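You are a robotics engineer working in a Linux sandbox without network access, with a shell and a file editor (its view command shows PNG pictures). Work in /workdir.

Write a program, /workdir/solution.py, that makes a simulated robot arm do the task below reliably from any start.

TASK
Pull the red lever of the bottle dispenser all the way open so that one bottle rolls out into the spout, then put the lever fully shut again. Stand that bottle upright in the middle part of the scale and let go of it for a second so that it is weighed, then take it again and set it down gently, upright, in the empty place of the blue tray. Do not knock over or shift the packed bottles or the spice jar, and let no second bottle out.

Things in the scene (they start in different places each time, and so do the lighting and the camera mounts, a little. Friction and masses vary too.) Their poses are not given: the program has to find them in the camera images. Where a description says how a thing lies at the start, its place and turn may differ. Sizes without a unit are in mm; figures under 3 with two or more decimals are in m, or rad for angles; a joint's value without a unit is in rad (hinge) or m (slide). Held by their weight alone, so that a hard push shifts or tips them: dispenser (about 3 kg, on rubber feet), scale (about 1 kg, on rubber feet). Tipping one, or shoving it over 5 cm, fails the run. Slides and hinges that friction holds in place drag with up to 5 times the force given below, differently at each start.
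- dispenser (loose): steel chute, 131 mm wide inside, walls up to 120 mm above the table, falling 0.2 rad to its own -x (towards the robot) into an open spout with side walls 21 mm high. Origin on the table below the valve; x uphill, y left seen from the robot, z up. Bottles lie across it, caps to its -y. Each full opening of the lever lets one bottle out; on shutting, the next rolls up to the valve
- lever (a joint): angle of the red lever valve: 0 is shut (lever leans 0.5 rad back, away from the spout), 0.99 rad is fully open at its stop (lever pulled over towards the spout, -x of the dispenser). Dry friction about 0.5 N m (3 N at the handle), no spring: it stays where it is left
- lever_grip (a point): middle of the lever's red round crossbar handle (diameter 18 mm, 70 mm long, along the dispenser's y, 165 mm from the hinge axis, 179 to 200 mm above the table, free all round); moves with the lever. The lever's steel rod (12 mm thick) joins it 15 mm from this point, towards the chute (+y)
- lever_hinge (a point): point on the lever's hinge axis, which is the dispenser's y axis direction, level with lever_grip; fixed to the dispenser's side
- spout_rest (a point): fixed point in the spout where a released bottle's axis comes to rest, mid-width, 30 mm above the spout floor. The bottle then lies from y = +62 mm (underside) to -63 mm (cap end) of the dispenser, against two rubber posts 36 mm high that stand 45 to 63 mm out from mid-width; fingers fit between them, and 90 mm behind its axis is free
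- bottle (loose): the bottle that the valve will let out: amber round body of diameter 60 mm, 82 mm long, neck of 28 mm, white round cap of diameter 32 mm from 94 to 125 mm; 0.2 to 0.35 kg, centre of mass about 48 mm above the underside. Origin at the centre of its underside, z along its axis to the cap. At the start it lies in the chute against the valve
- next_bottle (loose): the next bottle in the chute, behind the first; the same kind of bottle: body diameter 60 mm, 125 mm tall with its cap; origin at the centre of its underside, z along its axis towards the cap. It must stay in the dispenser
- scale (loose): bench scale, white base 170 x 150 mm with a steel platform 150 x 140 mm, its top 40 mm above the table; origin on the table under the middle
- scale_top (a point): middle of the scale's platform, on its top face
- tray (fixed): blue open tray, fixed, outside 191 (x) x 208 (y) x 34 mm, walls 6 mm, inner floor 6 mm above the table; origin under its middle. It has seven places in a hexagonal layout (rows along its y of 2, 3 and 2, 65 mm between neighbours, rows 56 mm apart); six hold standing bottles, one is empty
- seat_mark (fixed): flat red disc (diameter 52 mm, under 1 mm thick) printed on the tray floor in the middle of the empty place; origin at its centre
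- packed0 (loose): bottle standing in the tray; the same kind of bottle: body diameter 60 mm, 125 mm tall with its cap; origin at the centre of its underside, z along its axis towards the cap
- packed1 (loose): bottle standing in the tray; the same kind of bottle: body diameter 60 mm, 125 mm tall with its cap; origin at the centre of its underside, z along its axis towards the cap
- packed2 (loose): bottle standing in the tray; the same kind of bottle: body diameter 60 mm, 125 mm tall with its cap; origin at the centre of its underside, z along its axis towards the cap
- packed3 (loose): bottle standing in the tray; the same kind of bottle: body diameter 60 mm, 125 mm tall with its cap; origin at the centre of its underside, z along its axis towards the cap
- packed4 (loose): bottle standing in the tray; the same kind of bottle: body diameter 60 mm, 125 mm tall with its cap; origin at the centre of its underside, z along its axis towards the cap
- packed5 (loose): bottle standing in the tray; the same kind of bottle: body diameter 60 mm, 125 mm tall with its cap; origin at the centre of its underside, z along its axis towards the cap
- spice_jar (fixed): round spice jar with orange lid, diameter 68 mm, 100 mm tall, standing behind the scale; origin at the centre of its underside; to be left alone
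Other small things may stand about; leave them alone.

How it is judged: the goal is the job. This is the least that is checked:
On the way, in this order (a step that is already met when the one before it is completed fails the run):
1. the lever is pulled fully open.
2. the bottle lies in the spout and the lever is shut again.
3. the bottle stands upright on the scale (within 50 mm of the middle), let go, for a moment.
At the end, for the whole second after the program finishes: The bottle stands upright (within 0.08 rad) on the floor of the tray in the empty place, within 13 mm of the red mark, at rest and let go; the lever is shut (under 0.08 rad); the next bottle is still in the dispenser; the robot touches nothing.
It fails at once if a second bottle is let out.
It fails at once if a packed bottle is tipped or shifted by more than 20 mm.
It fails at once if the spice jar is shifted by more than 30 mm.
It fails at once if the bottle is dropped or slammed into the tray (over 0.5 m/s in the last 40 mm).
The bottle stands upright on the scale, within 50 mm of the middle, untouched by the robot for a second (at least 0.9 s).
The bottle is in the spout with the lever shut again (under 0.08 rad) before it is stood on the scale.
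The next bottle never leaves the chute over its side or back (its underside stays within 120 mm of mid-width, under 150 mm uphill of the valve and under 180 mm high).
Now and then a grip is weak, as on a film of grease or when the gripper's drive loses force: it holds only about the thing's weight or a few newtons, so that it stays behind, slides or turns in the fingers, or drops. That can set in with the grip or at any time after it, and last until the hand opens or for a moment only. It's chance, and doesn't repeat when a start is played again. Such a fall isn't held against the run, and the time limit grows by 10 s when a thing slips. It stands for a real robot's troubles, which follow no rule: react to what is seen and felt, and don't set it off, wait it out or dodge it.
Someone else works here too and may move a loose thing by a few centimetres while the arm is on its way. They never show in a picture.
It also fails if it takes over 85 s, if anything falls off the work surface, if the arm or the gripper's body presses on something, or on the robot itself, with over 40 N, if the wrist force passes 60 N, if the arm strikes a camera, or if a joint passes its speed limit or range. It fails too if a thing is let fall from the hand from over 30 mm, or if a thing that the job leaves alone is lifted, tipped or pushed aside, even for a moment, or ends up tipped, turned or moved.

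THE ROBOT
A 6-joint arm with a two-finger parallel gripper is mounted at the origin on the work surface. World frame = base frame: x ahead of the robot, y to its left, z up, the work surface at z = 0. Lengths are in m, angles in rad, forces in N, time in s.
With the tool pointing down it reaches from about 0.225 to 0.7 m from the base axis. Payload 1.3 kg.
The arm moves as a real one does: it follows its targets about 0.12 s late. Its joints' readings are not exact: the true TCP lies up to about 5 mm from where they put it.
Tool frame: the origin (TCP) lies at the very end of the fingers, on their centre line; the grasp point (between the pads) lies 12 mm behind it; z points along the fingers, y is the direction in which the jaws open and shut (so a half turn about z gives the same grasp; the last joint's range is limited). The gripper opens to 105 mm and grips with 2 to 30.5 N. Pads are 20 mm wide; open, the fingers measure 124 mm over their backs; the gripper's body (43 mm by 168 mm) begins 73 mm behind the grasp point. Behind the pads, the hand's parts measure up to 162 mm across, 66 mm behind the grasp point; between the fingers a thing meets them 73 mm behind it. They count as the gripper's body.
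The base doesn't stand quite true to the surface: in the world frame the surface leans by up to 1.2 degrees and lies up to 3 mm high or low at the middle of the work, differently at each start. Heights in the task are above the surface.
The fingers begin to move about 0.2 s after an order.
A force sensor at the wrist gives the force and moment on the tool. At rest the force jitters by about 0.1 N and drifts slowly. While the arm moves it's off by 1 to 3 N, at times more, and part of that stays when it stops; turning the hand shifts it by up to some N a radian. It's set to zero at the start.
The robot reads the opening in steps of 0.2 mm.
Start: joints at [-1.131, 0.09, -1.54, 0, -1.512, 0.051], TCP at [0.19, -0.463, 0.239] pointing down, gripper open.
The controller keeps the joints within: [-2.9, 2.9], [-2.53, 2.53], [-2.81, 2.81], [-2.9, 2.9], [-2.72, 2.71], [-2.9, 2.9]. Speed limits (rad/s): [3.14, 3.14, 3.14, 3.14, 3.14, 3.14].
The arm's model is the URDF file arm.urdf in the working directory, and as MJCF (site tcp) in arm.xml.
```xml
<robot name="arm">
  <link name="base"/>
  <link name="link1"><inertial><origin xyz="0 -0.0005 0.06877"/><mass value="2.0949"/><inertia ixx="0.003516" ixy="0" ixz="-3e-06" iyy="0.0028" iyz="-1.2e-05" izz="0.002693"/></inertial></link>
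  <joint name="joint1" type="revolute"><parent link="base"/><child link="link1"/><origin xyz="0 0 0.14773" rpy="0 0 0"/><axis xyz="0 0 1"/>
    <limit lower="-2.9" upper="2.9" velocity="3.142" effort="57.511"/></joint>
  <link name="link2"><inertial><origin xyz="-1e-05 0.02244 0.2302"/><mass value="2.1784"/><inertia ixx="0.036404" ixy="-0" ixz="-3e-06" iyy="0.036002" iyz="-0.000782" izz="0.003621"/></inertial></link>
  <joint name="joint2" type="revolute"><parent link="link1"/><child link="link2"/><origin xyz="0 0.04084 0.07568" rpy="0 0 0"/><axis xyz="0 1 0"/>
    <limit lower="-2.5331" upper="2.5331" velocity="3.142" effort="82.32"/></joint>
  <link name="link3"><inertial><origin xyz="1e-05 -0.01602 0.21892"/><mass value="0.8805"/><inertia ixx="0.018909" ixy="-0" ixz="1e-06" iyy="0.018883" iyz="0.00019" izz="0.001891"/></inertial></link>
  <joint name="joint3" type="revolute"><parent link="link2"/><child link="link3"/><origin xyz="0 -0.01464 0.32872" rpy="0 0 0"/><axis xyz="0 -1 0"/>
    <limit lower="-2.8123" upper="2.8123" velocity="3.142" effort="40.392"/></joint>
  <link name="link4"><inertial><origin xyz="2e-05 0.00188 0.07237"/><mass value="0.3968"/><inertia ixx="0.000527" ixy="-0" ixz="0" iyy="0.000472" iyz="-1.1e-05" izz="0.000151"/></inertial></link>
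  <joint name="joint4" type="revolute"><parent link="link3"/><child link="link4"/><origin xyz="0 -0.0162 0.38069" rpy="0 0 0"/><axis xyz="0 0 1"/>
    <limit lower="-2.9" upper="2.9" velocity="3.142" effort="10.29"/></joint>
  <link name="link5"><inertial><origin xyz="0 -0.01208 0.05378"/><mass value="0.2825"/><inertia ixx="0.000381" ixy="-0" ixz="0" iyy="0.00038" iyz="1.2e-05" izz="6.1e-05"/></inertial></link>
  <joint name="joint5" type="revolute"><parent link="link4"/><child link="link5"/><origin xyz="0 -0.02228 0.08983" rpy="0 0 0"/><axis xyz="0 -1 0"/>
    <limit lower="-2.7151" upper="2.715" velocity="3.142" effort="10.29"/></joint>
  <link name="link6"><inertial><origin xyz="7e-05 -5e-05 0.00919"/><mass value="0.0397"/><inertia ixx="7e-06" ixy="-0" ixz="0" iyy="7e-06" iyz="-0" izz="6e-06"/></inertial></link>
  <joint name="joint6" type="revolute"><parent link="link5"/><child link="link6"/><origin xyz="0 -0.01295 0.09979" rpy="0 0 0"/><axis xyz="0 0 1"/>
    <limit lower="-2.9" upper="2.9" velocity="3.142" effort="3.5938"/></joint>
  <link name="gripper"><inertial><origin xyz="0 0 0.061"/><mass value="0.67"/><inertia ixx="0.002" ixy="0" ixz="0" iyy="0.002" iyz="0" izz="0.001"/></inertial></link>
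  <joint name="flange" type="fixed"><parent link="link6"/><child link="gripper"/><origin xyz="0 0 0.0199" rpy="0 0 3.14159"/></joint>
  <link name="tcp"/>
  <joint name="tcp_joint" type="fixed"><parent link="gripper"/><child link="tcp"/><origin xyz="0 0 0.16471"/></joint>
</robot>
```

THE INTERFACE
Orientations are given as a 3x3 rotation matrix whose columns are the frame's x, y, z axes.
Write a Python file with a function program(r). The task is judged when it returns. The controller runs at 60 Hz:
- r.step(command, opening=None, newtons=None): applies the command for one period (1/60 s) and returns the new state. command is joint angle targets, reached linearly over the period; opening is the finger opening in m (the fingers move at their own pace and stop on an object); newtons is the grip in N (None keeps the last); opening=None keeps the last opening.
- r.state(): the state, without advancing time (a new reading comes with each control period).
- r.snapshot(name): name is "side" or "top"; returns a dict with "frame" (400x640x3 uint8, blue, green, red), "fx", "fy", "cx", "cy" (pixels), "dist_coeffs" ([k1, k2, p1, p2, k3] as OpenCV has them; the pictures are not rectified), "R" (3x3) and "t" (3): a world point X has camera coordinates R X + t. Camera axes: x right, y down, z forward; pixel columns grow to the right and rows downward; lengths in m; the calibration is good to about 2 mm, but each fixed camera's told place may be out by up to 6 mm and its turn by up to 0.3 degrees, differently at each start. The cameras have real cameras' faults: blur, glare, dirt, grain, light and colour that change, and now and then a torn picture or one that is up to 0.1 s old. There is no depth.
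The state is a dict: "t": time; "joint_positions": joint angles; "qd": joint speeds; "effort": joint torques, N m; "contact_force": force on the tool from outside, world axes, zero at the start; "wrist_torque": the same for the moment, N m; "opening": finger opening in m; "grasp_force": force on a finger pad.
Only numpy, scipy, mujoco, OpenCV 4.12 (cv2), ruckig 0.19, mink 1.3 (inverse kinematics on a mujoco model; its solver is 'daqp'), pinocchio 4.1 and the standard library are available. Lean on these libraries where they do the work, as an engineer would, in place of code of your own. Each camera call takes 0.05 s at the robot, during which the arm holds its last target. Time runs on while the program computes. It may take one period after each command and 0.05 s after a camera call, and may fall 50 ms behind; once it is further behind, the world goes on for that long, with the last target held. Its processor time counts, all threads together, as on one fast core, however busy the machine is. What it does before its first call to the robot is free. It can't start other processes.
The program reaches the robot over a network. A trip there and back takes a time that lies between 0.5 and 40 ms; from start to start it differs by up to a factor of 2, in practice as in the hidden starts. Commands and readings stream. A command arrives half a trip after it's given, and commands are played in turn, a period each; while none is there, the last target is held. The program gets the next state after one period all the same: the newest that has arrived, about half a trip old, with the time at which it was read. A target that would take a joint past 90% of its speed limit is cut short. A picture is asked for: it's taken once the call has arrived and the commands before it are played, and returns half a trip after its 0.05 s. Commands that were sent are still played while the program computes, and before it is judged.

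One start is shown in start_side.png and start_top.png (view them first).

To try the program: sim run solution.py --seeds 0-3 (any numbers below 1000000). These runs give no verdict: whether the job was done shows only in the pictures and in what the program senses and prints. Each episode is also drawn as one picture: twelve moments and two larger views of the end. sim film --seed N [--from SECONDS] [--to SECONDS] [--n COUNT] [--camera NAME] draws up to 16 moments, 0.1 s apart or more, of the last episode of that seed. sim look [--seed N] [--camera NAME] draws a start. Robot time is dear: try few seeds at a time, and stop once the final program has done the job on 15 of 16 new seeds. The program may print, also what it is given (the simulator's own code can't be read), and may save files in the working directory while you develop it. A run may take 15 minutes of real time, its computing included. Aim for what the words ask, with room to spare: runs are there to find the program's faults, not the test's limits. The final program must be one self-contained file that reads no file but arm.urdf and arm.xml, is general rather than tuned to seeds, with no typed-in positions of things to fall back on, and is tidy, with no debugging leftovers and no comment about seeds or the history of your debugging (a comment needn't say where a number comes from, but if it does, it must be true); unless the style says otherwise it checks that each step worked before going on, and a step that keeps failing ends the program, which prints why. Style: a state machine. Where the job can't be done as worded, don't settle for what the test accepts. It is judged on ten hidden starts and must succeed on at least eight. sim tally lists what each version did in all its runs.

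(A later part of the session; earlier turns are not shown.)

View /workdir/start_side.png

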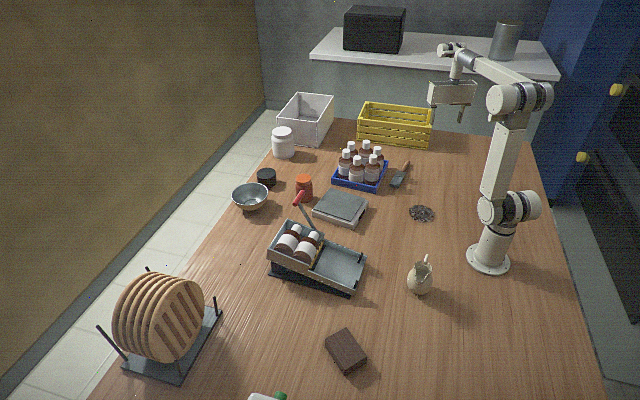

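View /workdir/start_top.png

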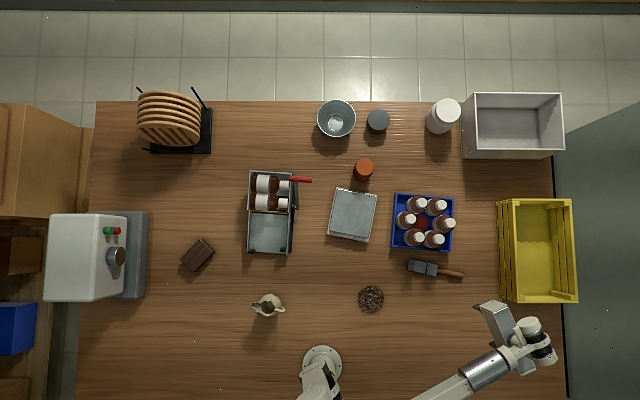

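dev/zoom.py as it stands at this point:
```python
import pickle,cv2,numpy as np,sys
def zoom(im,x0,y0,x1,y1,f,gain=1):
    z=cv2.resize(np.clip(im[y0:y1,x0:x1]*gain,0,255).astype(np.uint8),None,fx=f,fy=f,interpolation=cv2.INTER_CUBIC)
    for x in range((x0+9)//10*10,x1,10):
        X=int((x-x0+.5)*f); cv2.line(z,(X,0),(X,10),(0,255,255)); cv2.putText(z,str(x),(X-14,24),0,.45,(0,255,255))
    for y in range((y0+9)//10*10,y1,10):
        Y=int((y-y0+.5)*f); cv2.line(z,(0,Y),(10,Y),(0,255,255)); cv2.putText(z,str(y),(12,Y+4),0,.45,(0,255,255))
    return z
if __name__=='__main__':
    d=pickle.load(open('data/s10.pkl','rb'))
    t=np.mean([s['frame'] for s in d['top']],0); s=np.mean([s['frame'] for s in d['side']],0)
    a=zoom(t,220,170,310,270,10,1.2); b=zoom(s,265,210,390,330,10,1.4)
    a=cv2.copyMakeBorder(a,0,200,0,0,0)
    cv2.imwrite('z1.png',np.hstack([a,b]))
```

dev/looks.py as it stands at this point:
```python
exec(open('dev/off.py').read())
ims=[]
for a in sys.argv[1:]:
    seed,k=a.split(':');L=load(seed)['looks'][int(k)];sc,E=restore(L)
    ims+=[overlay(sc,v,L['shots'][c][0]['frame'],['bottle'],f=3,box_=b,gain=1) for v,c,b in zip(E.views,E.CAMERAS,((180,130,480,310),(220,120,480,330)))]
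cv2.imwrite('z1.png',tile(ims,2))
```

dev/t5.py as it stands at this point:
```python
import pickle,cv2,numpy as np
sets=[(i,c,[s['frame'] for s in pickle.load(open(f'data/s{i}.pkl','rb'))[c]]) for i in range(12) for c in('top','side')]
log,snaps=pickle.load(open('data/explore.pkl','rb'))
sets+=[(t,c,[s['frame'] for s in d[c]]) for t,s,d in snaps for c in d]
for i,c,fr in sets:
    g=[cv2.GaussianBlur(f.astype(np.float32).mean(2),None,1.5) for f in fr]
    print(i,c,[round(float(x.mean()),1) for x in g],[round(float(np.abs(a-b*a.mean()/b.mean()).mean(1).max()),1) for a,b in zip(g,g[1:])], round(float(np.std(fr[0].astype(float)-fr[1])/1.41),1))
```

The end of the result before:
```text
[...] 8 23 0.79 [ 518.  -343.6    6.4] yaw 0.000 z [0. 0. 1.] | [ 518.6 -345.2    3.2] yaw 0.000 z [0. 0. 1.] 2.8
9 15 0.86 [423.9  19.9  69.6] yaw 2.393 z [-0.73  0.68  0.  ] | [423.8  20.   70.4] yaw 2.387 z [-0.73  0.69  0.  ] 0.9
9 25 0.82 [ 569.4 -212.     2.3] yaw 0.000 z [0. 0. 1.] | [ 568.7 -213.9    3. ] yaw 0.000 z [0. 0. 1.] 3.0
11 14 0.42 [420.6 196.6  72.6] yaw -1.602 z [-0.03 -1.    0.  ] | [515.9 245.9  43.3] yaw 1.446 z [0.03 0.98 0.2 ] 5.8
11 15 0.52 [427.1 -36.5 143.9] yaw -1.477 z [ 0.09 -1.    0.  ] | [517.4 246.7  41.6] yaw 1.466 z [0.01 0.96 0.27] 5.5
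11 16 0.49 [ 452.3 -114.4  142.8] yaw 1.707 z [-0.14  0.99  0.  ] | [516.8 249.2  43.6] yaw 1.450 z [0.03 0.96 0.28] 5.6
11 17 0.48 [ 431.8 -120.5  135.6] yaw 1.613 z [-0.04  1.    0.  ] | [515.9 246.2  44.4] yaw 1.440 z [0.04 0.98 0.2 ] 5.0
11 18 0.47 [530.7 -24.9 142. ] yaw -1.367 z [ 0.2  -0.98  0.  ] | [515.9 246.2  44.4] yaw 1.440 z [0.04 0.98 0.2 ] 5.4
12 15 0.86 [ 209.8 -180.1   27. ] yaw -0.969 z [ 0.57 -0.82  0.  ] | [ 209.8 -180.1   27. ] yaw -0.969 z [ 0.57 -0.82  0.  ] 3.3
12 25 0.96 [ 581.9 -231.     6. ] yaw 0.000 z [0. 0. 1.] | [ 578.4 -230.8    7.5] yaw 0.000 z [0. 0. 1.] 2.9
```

```bash
cd /workdir; cat > dev/t14.py <<'E'
exec(open('dev/off.py').read())
from multiprocessing import Pool
def one(i):
    d=pickle.load(open(f'data/s{i}.pkl','rb'));J=Job(Fake(d));J.survey();sc=J.scene;a=J.arm;out=[]
    def go(path):
        a.q=path[-1].copy();a.state=dict(a.state,joint_positions=a.q);a.update_scene()
    def info(tag,path,op,wb=True):
        Ts=[a.tool(q) for q in path]
        cg=min(sc.clutter_gap(apply(T,HAND_POINTS)) for T in Ts)
        out.append(f"{tag} c{a.clearance(path,op,.05,wb)*1000:.0f} k{min(cg,.099)*1000:.0f} zmax{max(T[2,3] for T in Ts)*1000:.0f}");go(path)
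    ps=[]
    for J.lever_jaws in(X,-X):
        q=a.posture(backed_off(J.lever_tool(0),.06))
        if q is not None: ps.append((q,J.lever_jaws))
    q,J.lever_jaws=min(ps,key=lambda p:abs(p[0][5]-a.q[5]));info('lev',a.route(q,.07),.07)
    for an in (0,-.09,.5,1.08,0): go(a.line(a.q,J.lever_tool(an)))
    go(a.line(a.q,backed_off(a.tool(),.07)));sc.put('bottle',J.spout())
    h,T,p=J.plan(sc['bottle'],LYING_HOLDS,lambda T:backed_off(T,.08));info(f'pick pen{h.penalty:.1f} {np.round(T[:3,2],2)}',p,h.opening);info('app',a.line(a.q,T),h.opening,False)
    a.grip=np.linalg.inv(T)@sc['bottle'];a.held_width=.06;a.state['opening']=.06;go(a.line(a.q,raised(T,.07)))
    h,T,p=J.plan(J.scale_top(),[Hold(np.linalg.inv(a.grip),.06,.095,0)],lambda T:raised(T,.04));info(f'carry {np.round(T[:3,2],2)}',p,.06);info('dn',a.line(a.q,T),.095,False)
    a.grip=None;a.state['opening']=.095;go(a.line(a.q,backed_off(T,.07)))
    h,T,p=J.plan(sc['bottle'],STANDING_HOLDS,lambda T:backed_off(T,.08));info(f'cap pen{h.penalty:.1f}',p,h.opening);go(a.line(a.q,T))
    a.grip=np.linalg.inv(T)@sc['bottle'];a.state['opening']=.032;go(a.line(a.q,raised(T,.12)))
    h,T,p=J.plan(J.seat(),[Hold(np.linalg.inv(a.grip),.032,.048,0)],lambda T:raised(T,.155));info(f'pack {np.round(T[:3,2],2)} q3 {p[-1][2]:.2f}',p,.032);info('dn',a.line(a.q,T),.048,False)
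    return f"{i} "+' | '.join(out)
def safe(i):
    try: return one(i)
    except Exception as e:
        import traceback; return f'{i} '+traceback.format_exc()[-400:]
for t in Pool(4).map(safe,list(range(100,136))+list(range(12))): print(t)
E
OMP_NUM_THREADS=1 OPENBLAS_NUM_THREADS=1 python3 dev/t14.py | sed 's/ zmax[0-9]* | app/ | app/; s/ k99//g'
python3 - <<'E'
exec(open('dev/off.py').read());sys.path.insert(0,'dev')
from zoom import zoom
ims=[]
for i in (130,131,107,103):
    d=pickle.load(open(f'data/s{i}.pkl','rb'))
    ims+=[zoom(d['top'][0]['frame'],190,200,320,330,4),zoom(d['side'][0]['frame'],320,220,450,350,4)]
cv2.imwrite('z1.png',tile(ims,4))
E
```

View /workdir/z1.png

```text
100 lev c39 zmax237 | pick pen0.0 [ 0.03  0.64 -0.77] c40 k98 | app c0 k61 zmax101 | carry [ 0.38  0.69 -0.62] c30 zmax125 | dn c24 zmax125 | cap pen0.0 c35 zmax209 | pack [ 0.34  0.33 -0.88] q3 -1.09 c31 zmax264 | dn c14 zmax261
101 lev c39 zmax237 | pick pen0.0 [ 0.18  0.62 -0.77] c40 | app c0 k75 zmax99 | carry [ 0.45  0.64 -0.62] c29 k3 zmax123 | dn c39 k70 zmax123 | cap pen0.0 c35 zmax207 | pack [ 0.41  0.25 -0.88] q3 -0.77 c33 zmax271 | dn c12 k96 zmax260
102 lev c39 zmax237 | pick pen0.4 [ 0.13  0.47 -0.87] c42 k94 | app c0 k53 zmax115 | carry [ 0.28  0.84 -0.45] c40 zmax139 | dn c21 k86 zmax127 | cap pen0.0 c20 zmax209 | pack [ 0.34  0.34 -0.88] q3 -1.14 c31 zmax261 | dn c12 zmax258
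103 lev c39 zmax237 | pick pen0.0 [-0.03  0.62 -0.78] c37 k58 | app c0 k26 zmax96 | carry [ 0.41  0.67 -0.62] c30 k70 zmax117 | dn c0 zmax117 | cap pen0.0 c35 zmax201 | pack [ 0.35  0.32 -0.88] q3 -1.70 c35 zmax251 | dn c11 zmax251
104 lev c39 zmax237 | pick pen0.0 [ 0.16  0.62 -0.77] c40 k76 | app c14 k37 zmax96 | carry [ 0.3   0.72 -0.62] c40 k93 zmax155 | dn c0 zmax120 | cap pen0.0 c35 zmax204 | pack [ 0.37  0.31 -0.88] q3 -1.28 c31 zmax256 | dn c12 zmax252
105 lev c39 zmax238 | pick pen0.0 [ 0.15  0.62 -0.77] c40 | app c14 k86 zmax102 | carry [ 0.39  0.68 -0.62] c28 k3 zmax125 | dn c39 k75 zmax125 | cap pen0.0 c35 zmax209 | pack [ 0.41  0.26 -0.88] q3 -1.11 c31 zmax263 | dn c11 zmax261
106 lev c39 zmax237 | pick pen0.0 [ 0.04  0.64 -0.77] c40 | app c0 zmax102 | carry [ 0.35  0.7  -0.62] c28 zmax122 | dn c39 zmax122 | cap pen0.0 c35 zmax206 | pack [ 0.39  0.28 -0.88] q3 -1.06 c32 zmax267 | dn c11 zmax256
107 lev c39 zmax237 | pick pen0.0 [ 0.13  0.63 -0.77] c40 | app c14 zmax95 | carry [ 0.44  0.65 -0.62] c27 zmax153 | dn c39 zmax117 | cap pen0.0 c35 zmax201 | pack [ 0.38  0.29 -0.88] q3 -1.56 c32 zmax255 | dn c12 zmax255
108 lev c39 zmax237 | pick pen0.0 [ 0.19  0.61 -0.77] c40 | app c14 zmax110 | carry [ 0.3   0.72 -0.62] c40 zmax164 | dn c39 zmax131 | cap pen0.0 c35 zmax215 | pack [ 0.31  0.37 -0.88] q3 -1.26 c36 zmax267 | dn c11 zmax264
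109 lev c39 zmax237 | pick pen0.0 [ 0.11  0.63 -0.77] c40 | app c14 zmax99 | carry [ 0.3   0.73 -0.62] c24 zmax125 | dn c28 zmax125 | cap pen0.0 c35 zmax209 | pack [ 0.25  0.41 -0.88] q3 -0.72 c33 zmax271 | dn c14 k53 zmax264
110 lev c39 zmax237 | pick pen0.0 [ 0.18  0.61 -0.77] c40 k98 | app c14 k43 zmax101 | carry [ 0.26  0.74 -0.62] c40 zmax149 | dn c39 zmax125 | cap pen0.0 c35 zmax209 | pack [ 0.43  0.21 -0.88] q3 -1.59 c30 zmax259 | dn c13 k48 zmax256
111 lev c39 zmax239 | pick pen0.0 [ 0.08  0.64 -0.77] c40 | app c0 zmax105 | carry [ 0.45  0.64 -0.62] c29 zmax130 | dn c39 zmax130 | cap pen0.0 c35 zmax214 | pack [ 0.41  0.25 -0.88] q3 -0.98 c32 zmax274 | dn c14 k46 zmax266
112 lev c39 zmax237 | pick pen0.0 [ 0.22  0.6  -0.77] c40 | app c14 k83 zmax99 | carry [ 0.29  0.73 -0.62] c31 zmax159 | dn c39 k80 zmax125 | cap pen0.0 c35 zmax209 | pack [ 0.37  0.3  -0.88] q3 -1.22 c30 zmax260 | dn c11 zmax260
113 lev c39 zmax237 | pick pen0.0 [ 0.14  0.62 -0.77] c40 k84 | app c14 k41 zmax111 | carry [ 0.23  0.75 -0.62] c32 zmax160 | dn c39 k32 zmax126 | cap pen0.0 c35 zmax210 | pack [ 0.39  0.28 -0.88] q3 -1.23 c31 zmax262 | dn c12 k61 zmax258
114 lev c39 zmax237 | pick pen0.0 [ 0.11  0.63 -0.77] c40 | app c0 k82 zmax96 | carry [ 0.15  0.77 -0.62] c40 zmax153 | dn c39 zmax118 | cap pen0.0 c35 zmax202 | pack [ 0.4   0.27 -0.88] q3 -1.05 c29 zmax256 | dn c12 zmax256
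115 lev c39 zmax237 | pick pen0.0 [ 0.13  0.61 -0.78] c37 k95 | app c0 k50 zmax105 | carry [ 0.25  0.74 -0.62] c40 k34 zmax144 | dn c39 k82 zmax127 | cap pen0.0 c35 zmax211 | pack [ 0.3   0.37 -0.88] q3 -1.03 c34 zmax279 | dn c12 zmax259
116 lev c39 zmax237 | pick pen0.0 [ 0.13  0.63 -0.77] c40 | app c0 k69 zmax109 | carry [ 0.36  0.69 -0.62] c27 k95 zmax132 | dn c39 k82 zmax132 | cap pen0.0 c35 zmax216 | pack [ 0.37  0.3  -0.88] q3 -1.30 c33 zmax266 | dn c14 zmax264
117 lev c39 zmax237 | pick pen0.0 [ 0.04  0.62 -0.78] c37 k81 | app c8 k39 zmax114 | carry [ 0.1   0.78 -0.62] c25 k91 zmax154 | dn c0 zmax130 | cap pen0.0 c35 zmax214 | pack [ 0.33  0.34 -0.88] q3 -0.92 c33 zmax284 | dn c14 k87 zmax256
118 lev c39 zmax237 | pick pen0.0 [ 0.13  0.63 -0.77] c40 | app c14 k72 zmax110 | carry [ 0.27  0.74 -0.62] c40 k2 zmax158 | dn c39 k80 zmax129 | cap pen0.0 c35 zmax213 | pack [ 0.39  0.28 -0.88] q3 -1.17 c32 zmax267 | dn c13 k59 zmax259
119 lev c39 zmax237 | pick pen0.0 [-0.02  0.62 -0.78] c38 k91 | app c0 k44 zmax108 | carry [ 0.34  0.71 -0.62] c27 zmax125 | dn c39 zmax125 | cap pen0.0 c35 zmax209 | pack [ 0.37  0.3  -0.88] q3 -1.58 c36 zmax261 | dn c12 zmax259
120 lev c39 zmax237 | pick pen0.0 [ 0.11  0.63 -0.77] c40 | app c14 k65 zmax95 | carry [ 0.24  0.75 -0.62] c40 zmax146 | dn c0 zmax118 | cap pen0.0 c35 zmax203 | pack [ 0.3   0.37 -0.88] q3 -1.33 c35 zmax258 | dn c11 k82 zmax258
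121 lev c39 zmax239 | pick pen0.0 [ 0.12  0.63 -0.77] c40 | app c0 zmax103 | carry [ 0.37  0.69 -0.62] c29 k86 zmax127 | dn c39 k81 zmax127 | cap pen0.0 c35 zmax211 | pack [ 0.39  0.28 -0.88] q3 -0.95 c31 zmax262 | dn c14 zmax255
122 lev c39 zmax237 | pick pen0.0 [ 0.07  0.64 -0.77] c40 k93 | app c14 k54 zmax101 | carry [ 0.3   0.72 -0.62] c30 k2 zmax126 | dn c39 k78 zmax126 | cap pen0.0 c35 zmax210 | pack [ 0.33  0.34 -0.88] q3 -0.85 c33 zmax273 | dn c14 zmax262
123 lev c39 zmax237 | pick pen0.0 [ 0.09  0.62 -0.78] c26 k67 | app c8 k32 zmax113 | carry [ 0.44  0.65 -0.62] c40 k95 zmax159 | dn c39 k95 zmax128 | cap pen0.0 c35 zmax212 | pack [ 0.41  0.24 -0.88] q3 -1.25 c31 zmax262 | dn c11 zmax260
124 lev c39 zmax237 | pick pen0.0 [ 0.1   0.63 -0.77] c40 | app c14 zmax99 | carry [ 0.39  0.68 -0.62] c29 k88 zmax120 | dn c39 k84 zmax120 | cap pen0.0 c35 zmax204 | pack [ 0.33  0.34 -0.88] q3 -1.24 c36 zmax255 | dn c14 zmax253
125 lev c39 zmax237 | pick pen0.0 [ 0.21  0.6  -0.77] c40 k97 | app c14 k49 zmax106 | carry [ 0.34  0.71 -0.62] c40 k2 zmax150 | dn c39 k81 zmax124 | cap pen0.0 c35 zmax208 | pack [ 0.44  0.2  -0.88] q3 -0.89 c33 zmax277 | dn c12 zmax257
126 lev c39 zmax237 | pick pen0.0 [ 0.2   0.61 -0.77] c40 | app c0 k73 zmax100 | carry [ 0.35  0.7  -0.62] c28 zmax151 | dn c39 zmax124 | cap pen0.0 c35 zmax208 | pack [ 0.34  0.34 -0.88] q3 -1.20 c36 zmax265 | dn c11 zmax265
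127 lev c39 zmax237 | pick pen0.0 [ 0.17  0.62 -0.77] c40 k95 | app c0 k37 zmax102 | carry [ 0.16  0.77 -0.62] c40 zmax142 | dn c39 zmax120 | cap pen0.0 c35 zmax204 | pack [ 0.39  0.27 -0.88] q3 -1.22 c31 zmax263 | dn c11 zmax256
128 st recent call last):
  File "/workdir/dev/t14.py", line 27, in safe
    try: return one(i)
                ~~~^^^
  File "/workdir/dev/t14.py", line 20, in one
    h,T,p=J.plan(J.scale_top(),[Hold(np.linalg.inv(a.grip),.06,.095,0)],lambda T:raised(T,.04));info(f'carry {np.round(T[:3,2],2)}',p,.06);info('dn',a.line(a.q,T),.095,False)
    ^^^^^
TypeError: cannot unpack non-iterable NoneType object

129 lev c39 zmax237 | pick pen0.0 [ 0.09  0.63 -0.77] c40 k98 | app c0 k59 zmax110 | carry [ 0.33  0.71 -0.62] c25 zmax130 | dn c39 zmax129 | cap pen0.0 c35 zmax213 | pack [ 0.39  0.29 -0.88] q3 -0.90 c32 zmax268 | dn c11 zmax260
130 lev c39 zmax237 | pick pen0.0 [ 0.08  0.64 -0.77] c40 | app c14 zmax107 | carry [ 0.3   0.72 -0.62] c40 zmax184 | dn c0 k81 zmax127 | cap pen0.0 c35 zmax211 | pack [ 0.43  0.2  -0.88] q3 -1.15 c30 zmax261 | dn c12 zmax258
131 lev c39 zmax237 | pick pen0.0 [ 0.22  0.6  -0.77] c40 | app c0 zmax99 | carry [ 0.13  0.77 -0.62] c26 zmax356 | dn c39 zmax120 | cap pen0.0 c35 zmax204 | pack [ 0.27  0.39 -0.88] q3 -1.60 c36 zmax258 | dn c14 zmax258
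132 lev c39 zmax237 | pick pen0.0 [ 0.06  0.64 -0.77] c40 k85 | app c0 k38 zmax98 | carry [ 0.09  0.78 -0.62] c40 zmax152 | dn c39 zmax120 | cap pen0.0 c35 zmax204 | pack [ 0.31  0.37 -0.88] q3 -0.80 c31 zmax267 | dn c14 zmax259
133 lev c39 zmax237 | pick pen0.0 [ 0.12  0.63 -0.77] c40 | app c0 k55 zmax101 | carry [ 0.09  0.78 -0.62] c40 zmax145 | dn c39 zmax125 | cap pen0.0 c35 zmax209 | pack [ 0.25  0.41 -0.88] q3 -1.30 c36 zmax261 | dn c14 zmax260
134 lev c39 zmax237 | pick pen0.0 [ 0.17  0.62 -0.77] c40 | app c0 k63 zmax107 | carry [ 0.24  0.75 -0.62] c40 zmax146 | dn c39 zmax125 | cap pen0.0 c35 zmax209 | pack [ 0.3   0.37 -0.88] q3 -1.14 c34 zmax264 | dn c12 zmax258
135 lev c39 zmax237 | pick pen0.0 [ 0.18  0.61 -0.77] c40 | app c14 k56 zmax99 | carry [ 0.15  0.77 -0.62] c37 zmax144 | dn c0 zmax125 | cap pen0.0 c35 zmax209 | pack [ 0.29  0.38 -0.88] q3 -1.44 c31 zmax265 | dn c12 zmax263
0 lev c39 zmax237 | pick pen0.0 [ 0.07  0.64 -0.77] c40 k92 | app c0 k54 zmax109 | carry [ 0.3   0.73 -0.62] c40 zmax179 | dn c39 k95 zmax127 | cap pen0.0 c35 zmax211 | pack [ 0.35  0.32 -0.88] q3 -0.88 c30 zmax262 | dn c14 zmax260
1 lev c39 zmax238 | pick pen0.0 [ 0.17  0.62 -0.77] c40 | app c14 zmax99 | carry [ 0.4   0.67 -0.62] c40 zmax151 | dn c39 zmax125 | cap pen0.0 c35 zmax209 | pack [ 0.42  0.24 -0.88] q3 -0.96 c33 zmax273 | dn c12 zmax259
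2 lev c39 zmax237 | pick pen0.0 [ 0.11  0.63 -0.77] c40 | app c0 k80 zmax107 | carry [ 0.36  0.7  -0.62] c40 zmax163 | dn c39 zmax128 | cap pen0.0 c35 zmax212 | pack [ 0.36  0.32 -0.88] q3 -1.35 c31 zmax262 | dn c14 zmax256
3 st recent call last):
  File "/workdir/dev/t14.py", line 27, in safe
    try: return one(i)
                ~~~^^^
  File "/workdir/dev/t14.py", line 20, in one
    h,T,p=J.plan(J.scale_top(),[Hold(np.linalg.inv(a.grip),.06,.095,0)],lambda T:raised(T,.04));info(f'carry {np.round(T[:3,2],2)}',p,.06);info('dn',a.line(a.q,T),.095,False)
    ^^^^^
TypeError: cannot unpack non-iterable NoneType object

4 lev c39 zmax237 | pick pen0.0 [ 0.01  0.62 -0.78] c37 k83 | app c0 k38 zmax104 | carry [ 0.14  0.77 -0.62] c24 zmax128 | dn c39 zmax128 | cap pen0.0 c35 zmax212 | pack [ 0.32  0.36 -0.88] q3 -0.83 c33 zmax285 | dn c12 zmax260
5 lev c39 zmax237 | pick pen0.0 [ 0.23  0.6  -0.77] c40 | app c14 k64 zmax107 | carry [ 0.3   0.72 -0.62] c38 zmax148 | dn c39 zmax125 | cap pen0.0 c35 zmax209 | pack [ 0.34  0.34 -0.88] q3 -1.16 c34 zmax259 | dn c14 zmax253
6 lev c39 zmax237 | pick pen0.0 [ 0.03  0.64 -0.77] c40 k91 | app c14 k52 zmax107 | carry [ 0.21  0.75 -0.62] c40 zmax153 | dn c0 zmax129 | cap pen0.0 c35 zmax213 | pack [ 0.35  0.33 -0.88] q3 -0.94 c35 zmax287 | dn c12 zmax261
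7 lev c39 zmax237 | pick pen0.0 [ 0.18  0.62 -0.77] c40 | app c14 k55 zmax106 | carry [ 0.19  0.76 -0.62] c40 zmax152 | dn c39 zmax125 | cap pen0.0 c35 zmax209 | pack [ 0.28  0.39 -0.88] q3 -0.79 c32 zmax265 | dn c11 k95 zmax258
8 lev c39 zmax240 | pick pen0.0 [ 0.06  0.64 -0.77] c40 | app c14 zmax99 | carry [ 0.41  0.67 -0.62] c26 zmax125 | dn c32 zmax125 | cap pen0.0 c35 zmax209 | pack [ 0.39  0.28 -0.88] q3 -1.22 c33 zmax271 | dn c11 zmax260
9 lev c39 zmax237 | pick pen0.0 [ 0.09  0.63 -0.77] c40 | app c14 k82 zmax99 | carry [ 0.22  0.75 -0.62] c40 zmax147 | dn c39 zmax126 | cap pen0.0 c35 zmax210 | pack [ 0.29  0.39 -0.88] q3 -1.25 c36 zmax272 | dn c12 zmax258
10 lev c39 zmax237 | pick pen0.0 [ 0.03  0.62 -0.78] c38 k66 | app c8 k32 zmax106 | carry [ 0.28  0.73 -0.62] c40 k91 zmax159 | dn c0 zmax125 | cap pen0.0 c35 zmax209 | pack [ 0.39  0.28 -0.88] q3 -1.46 c30 zmax260 | dn c11 zmax258
11 lev c39 zmax237 | pick pen0.0 [ 0.2   0.61 -0.77] c40 | app c14 k62 zmax97 | carry [ 0.22  0.75 -0.62] c40 k9 zmax137 | dn c27 k80 zmax120 | cap pen0.0 c35 zmax204 | pack [ 0.28  0.39 -0.88] q3 -1.30 c31 zmax259 | dn c14 k67 zmax256
```

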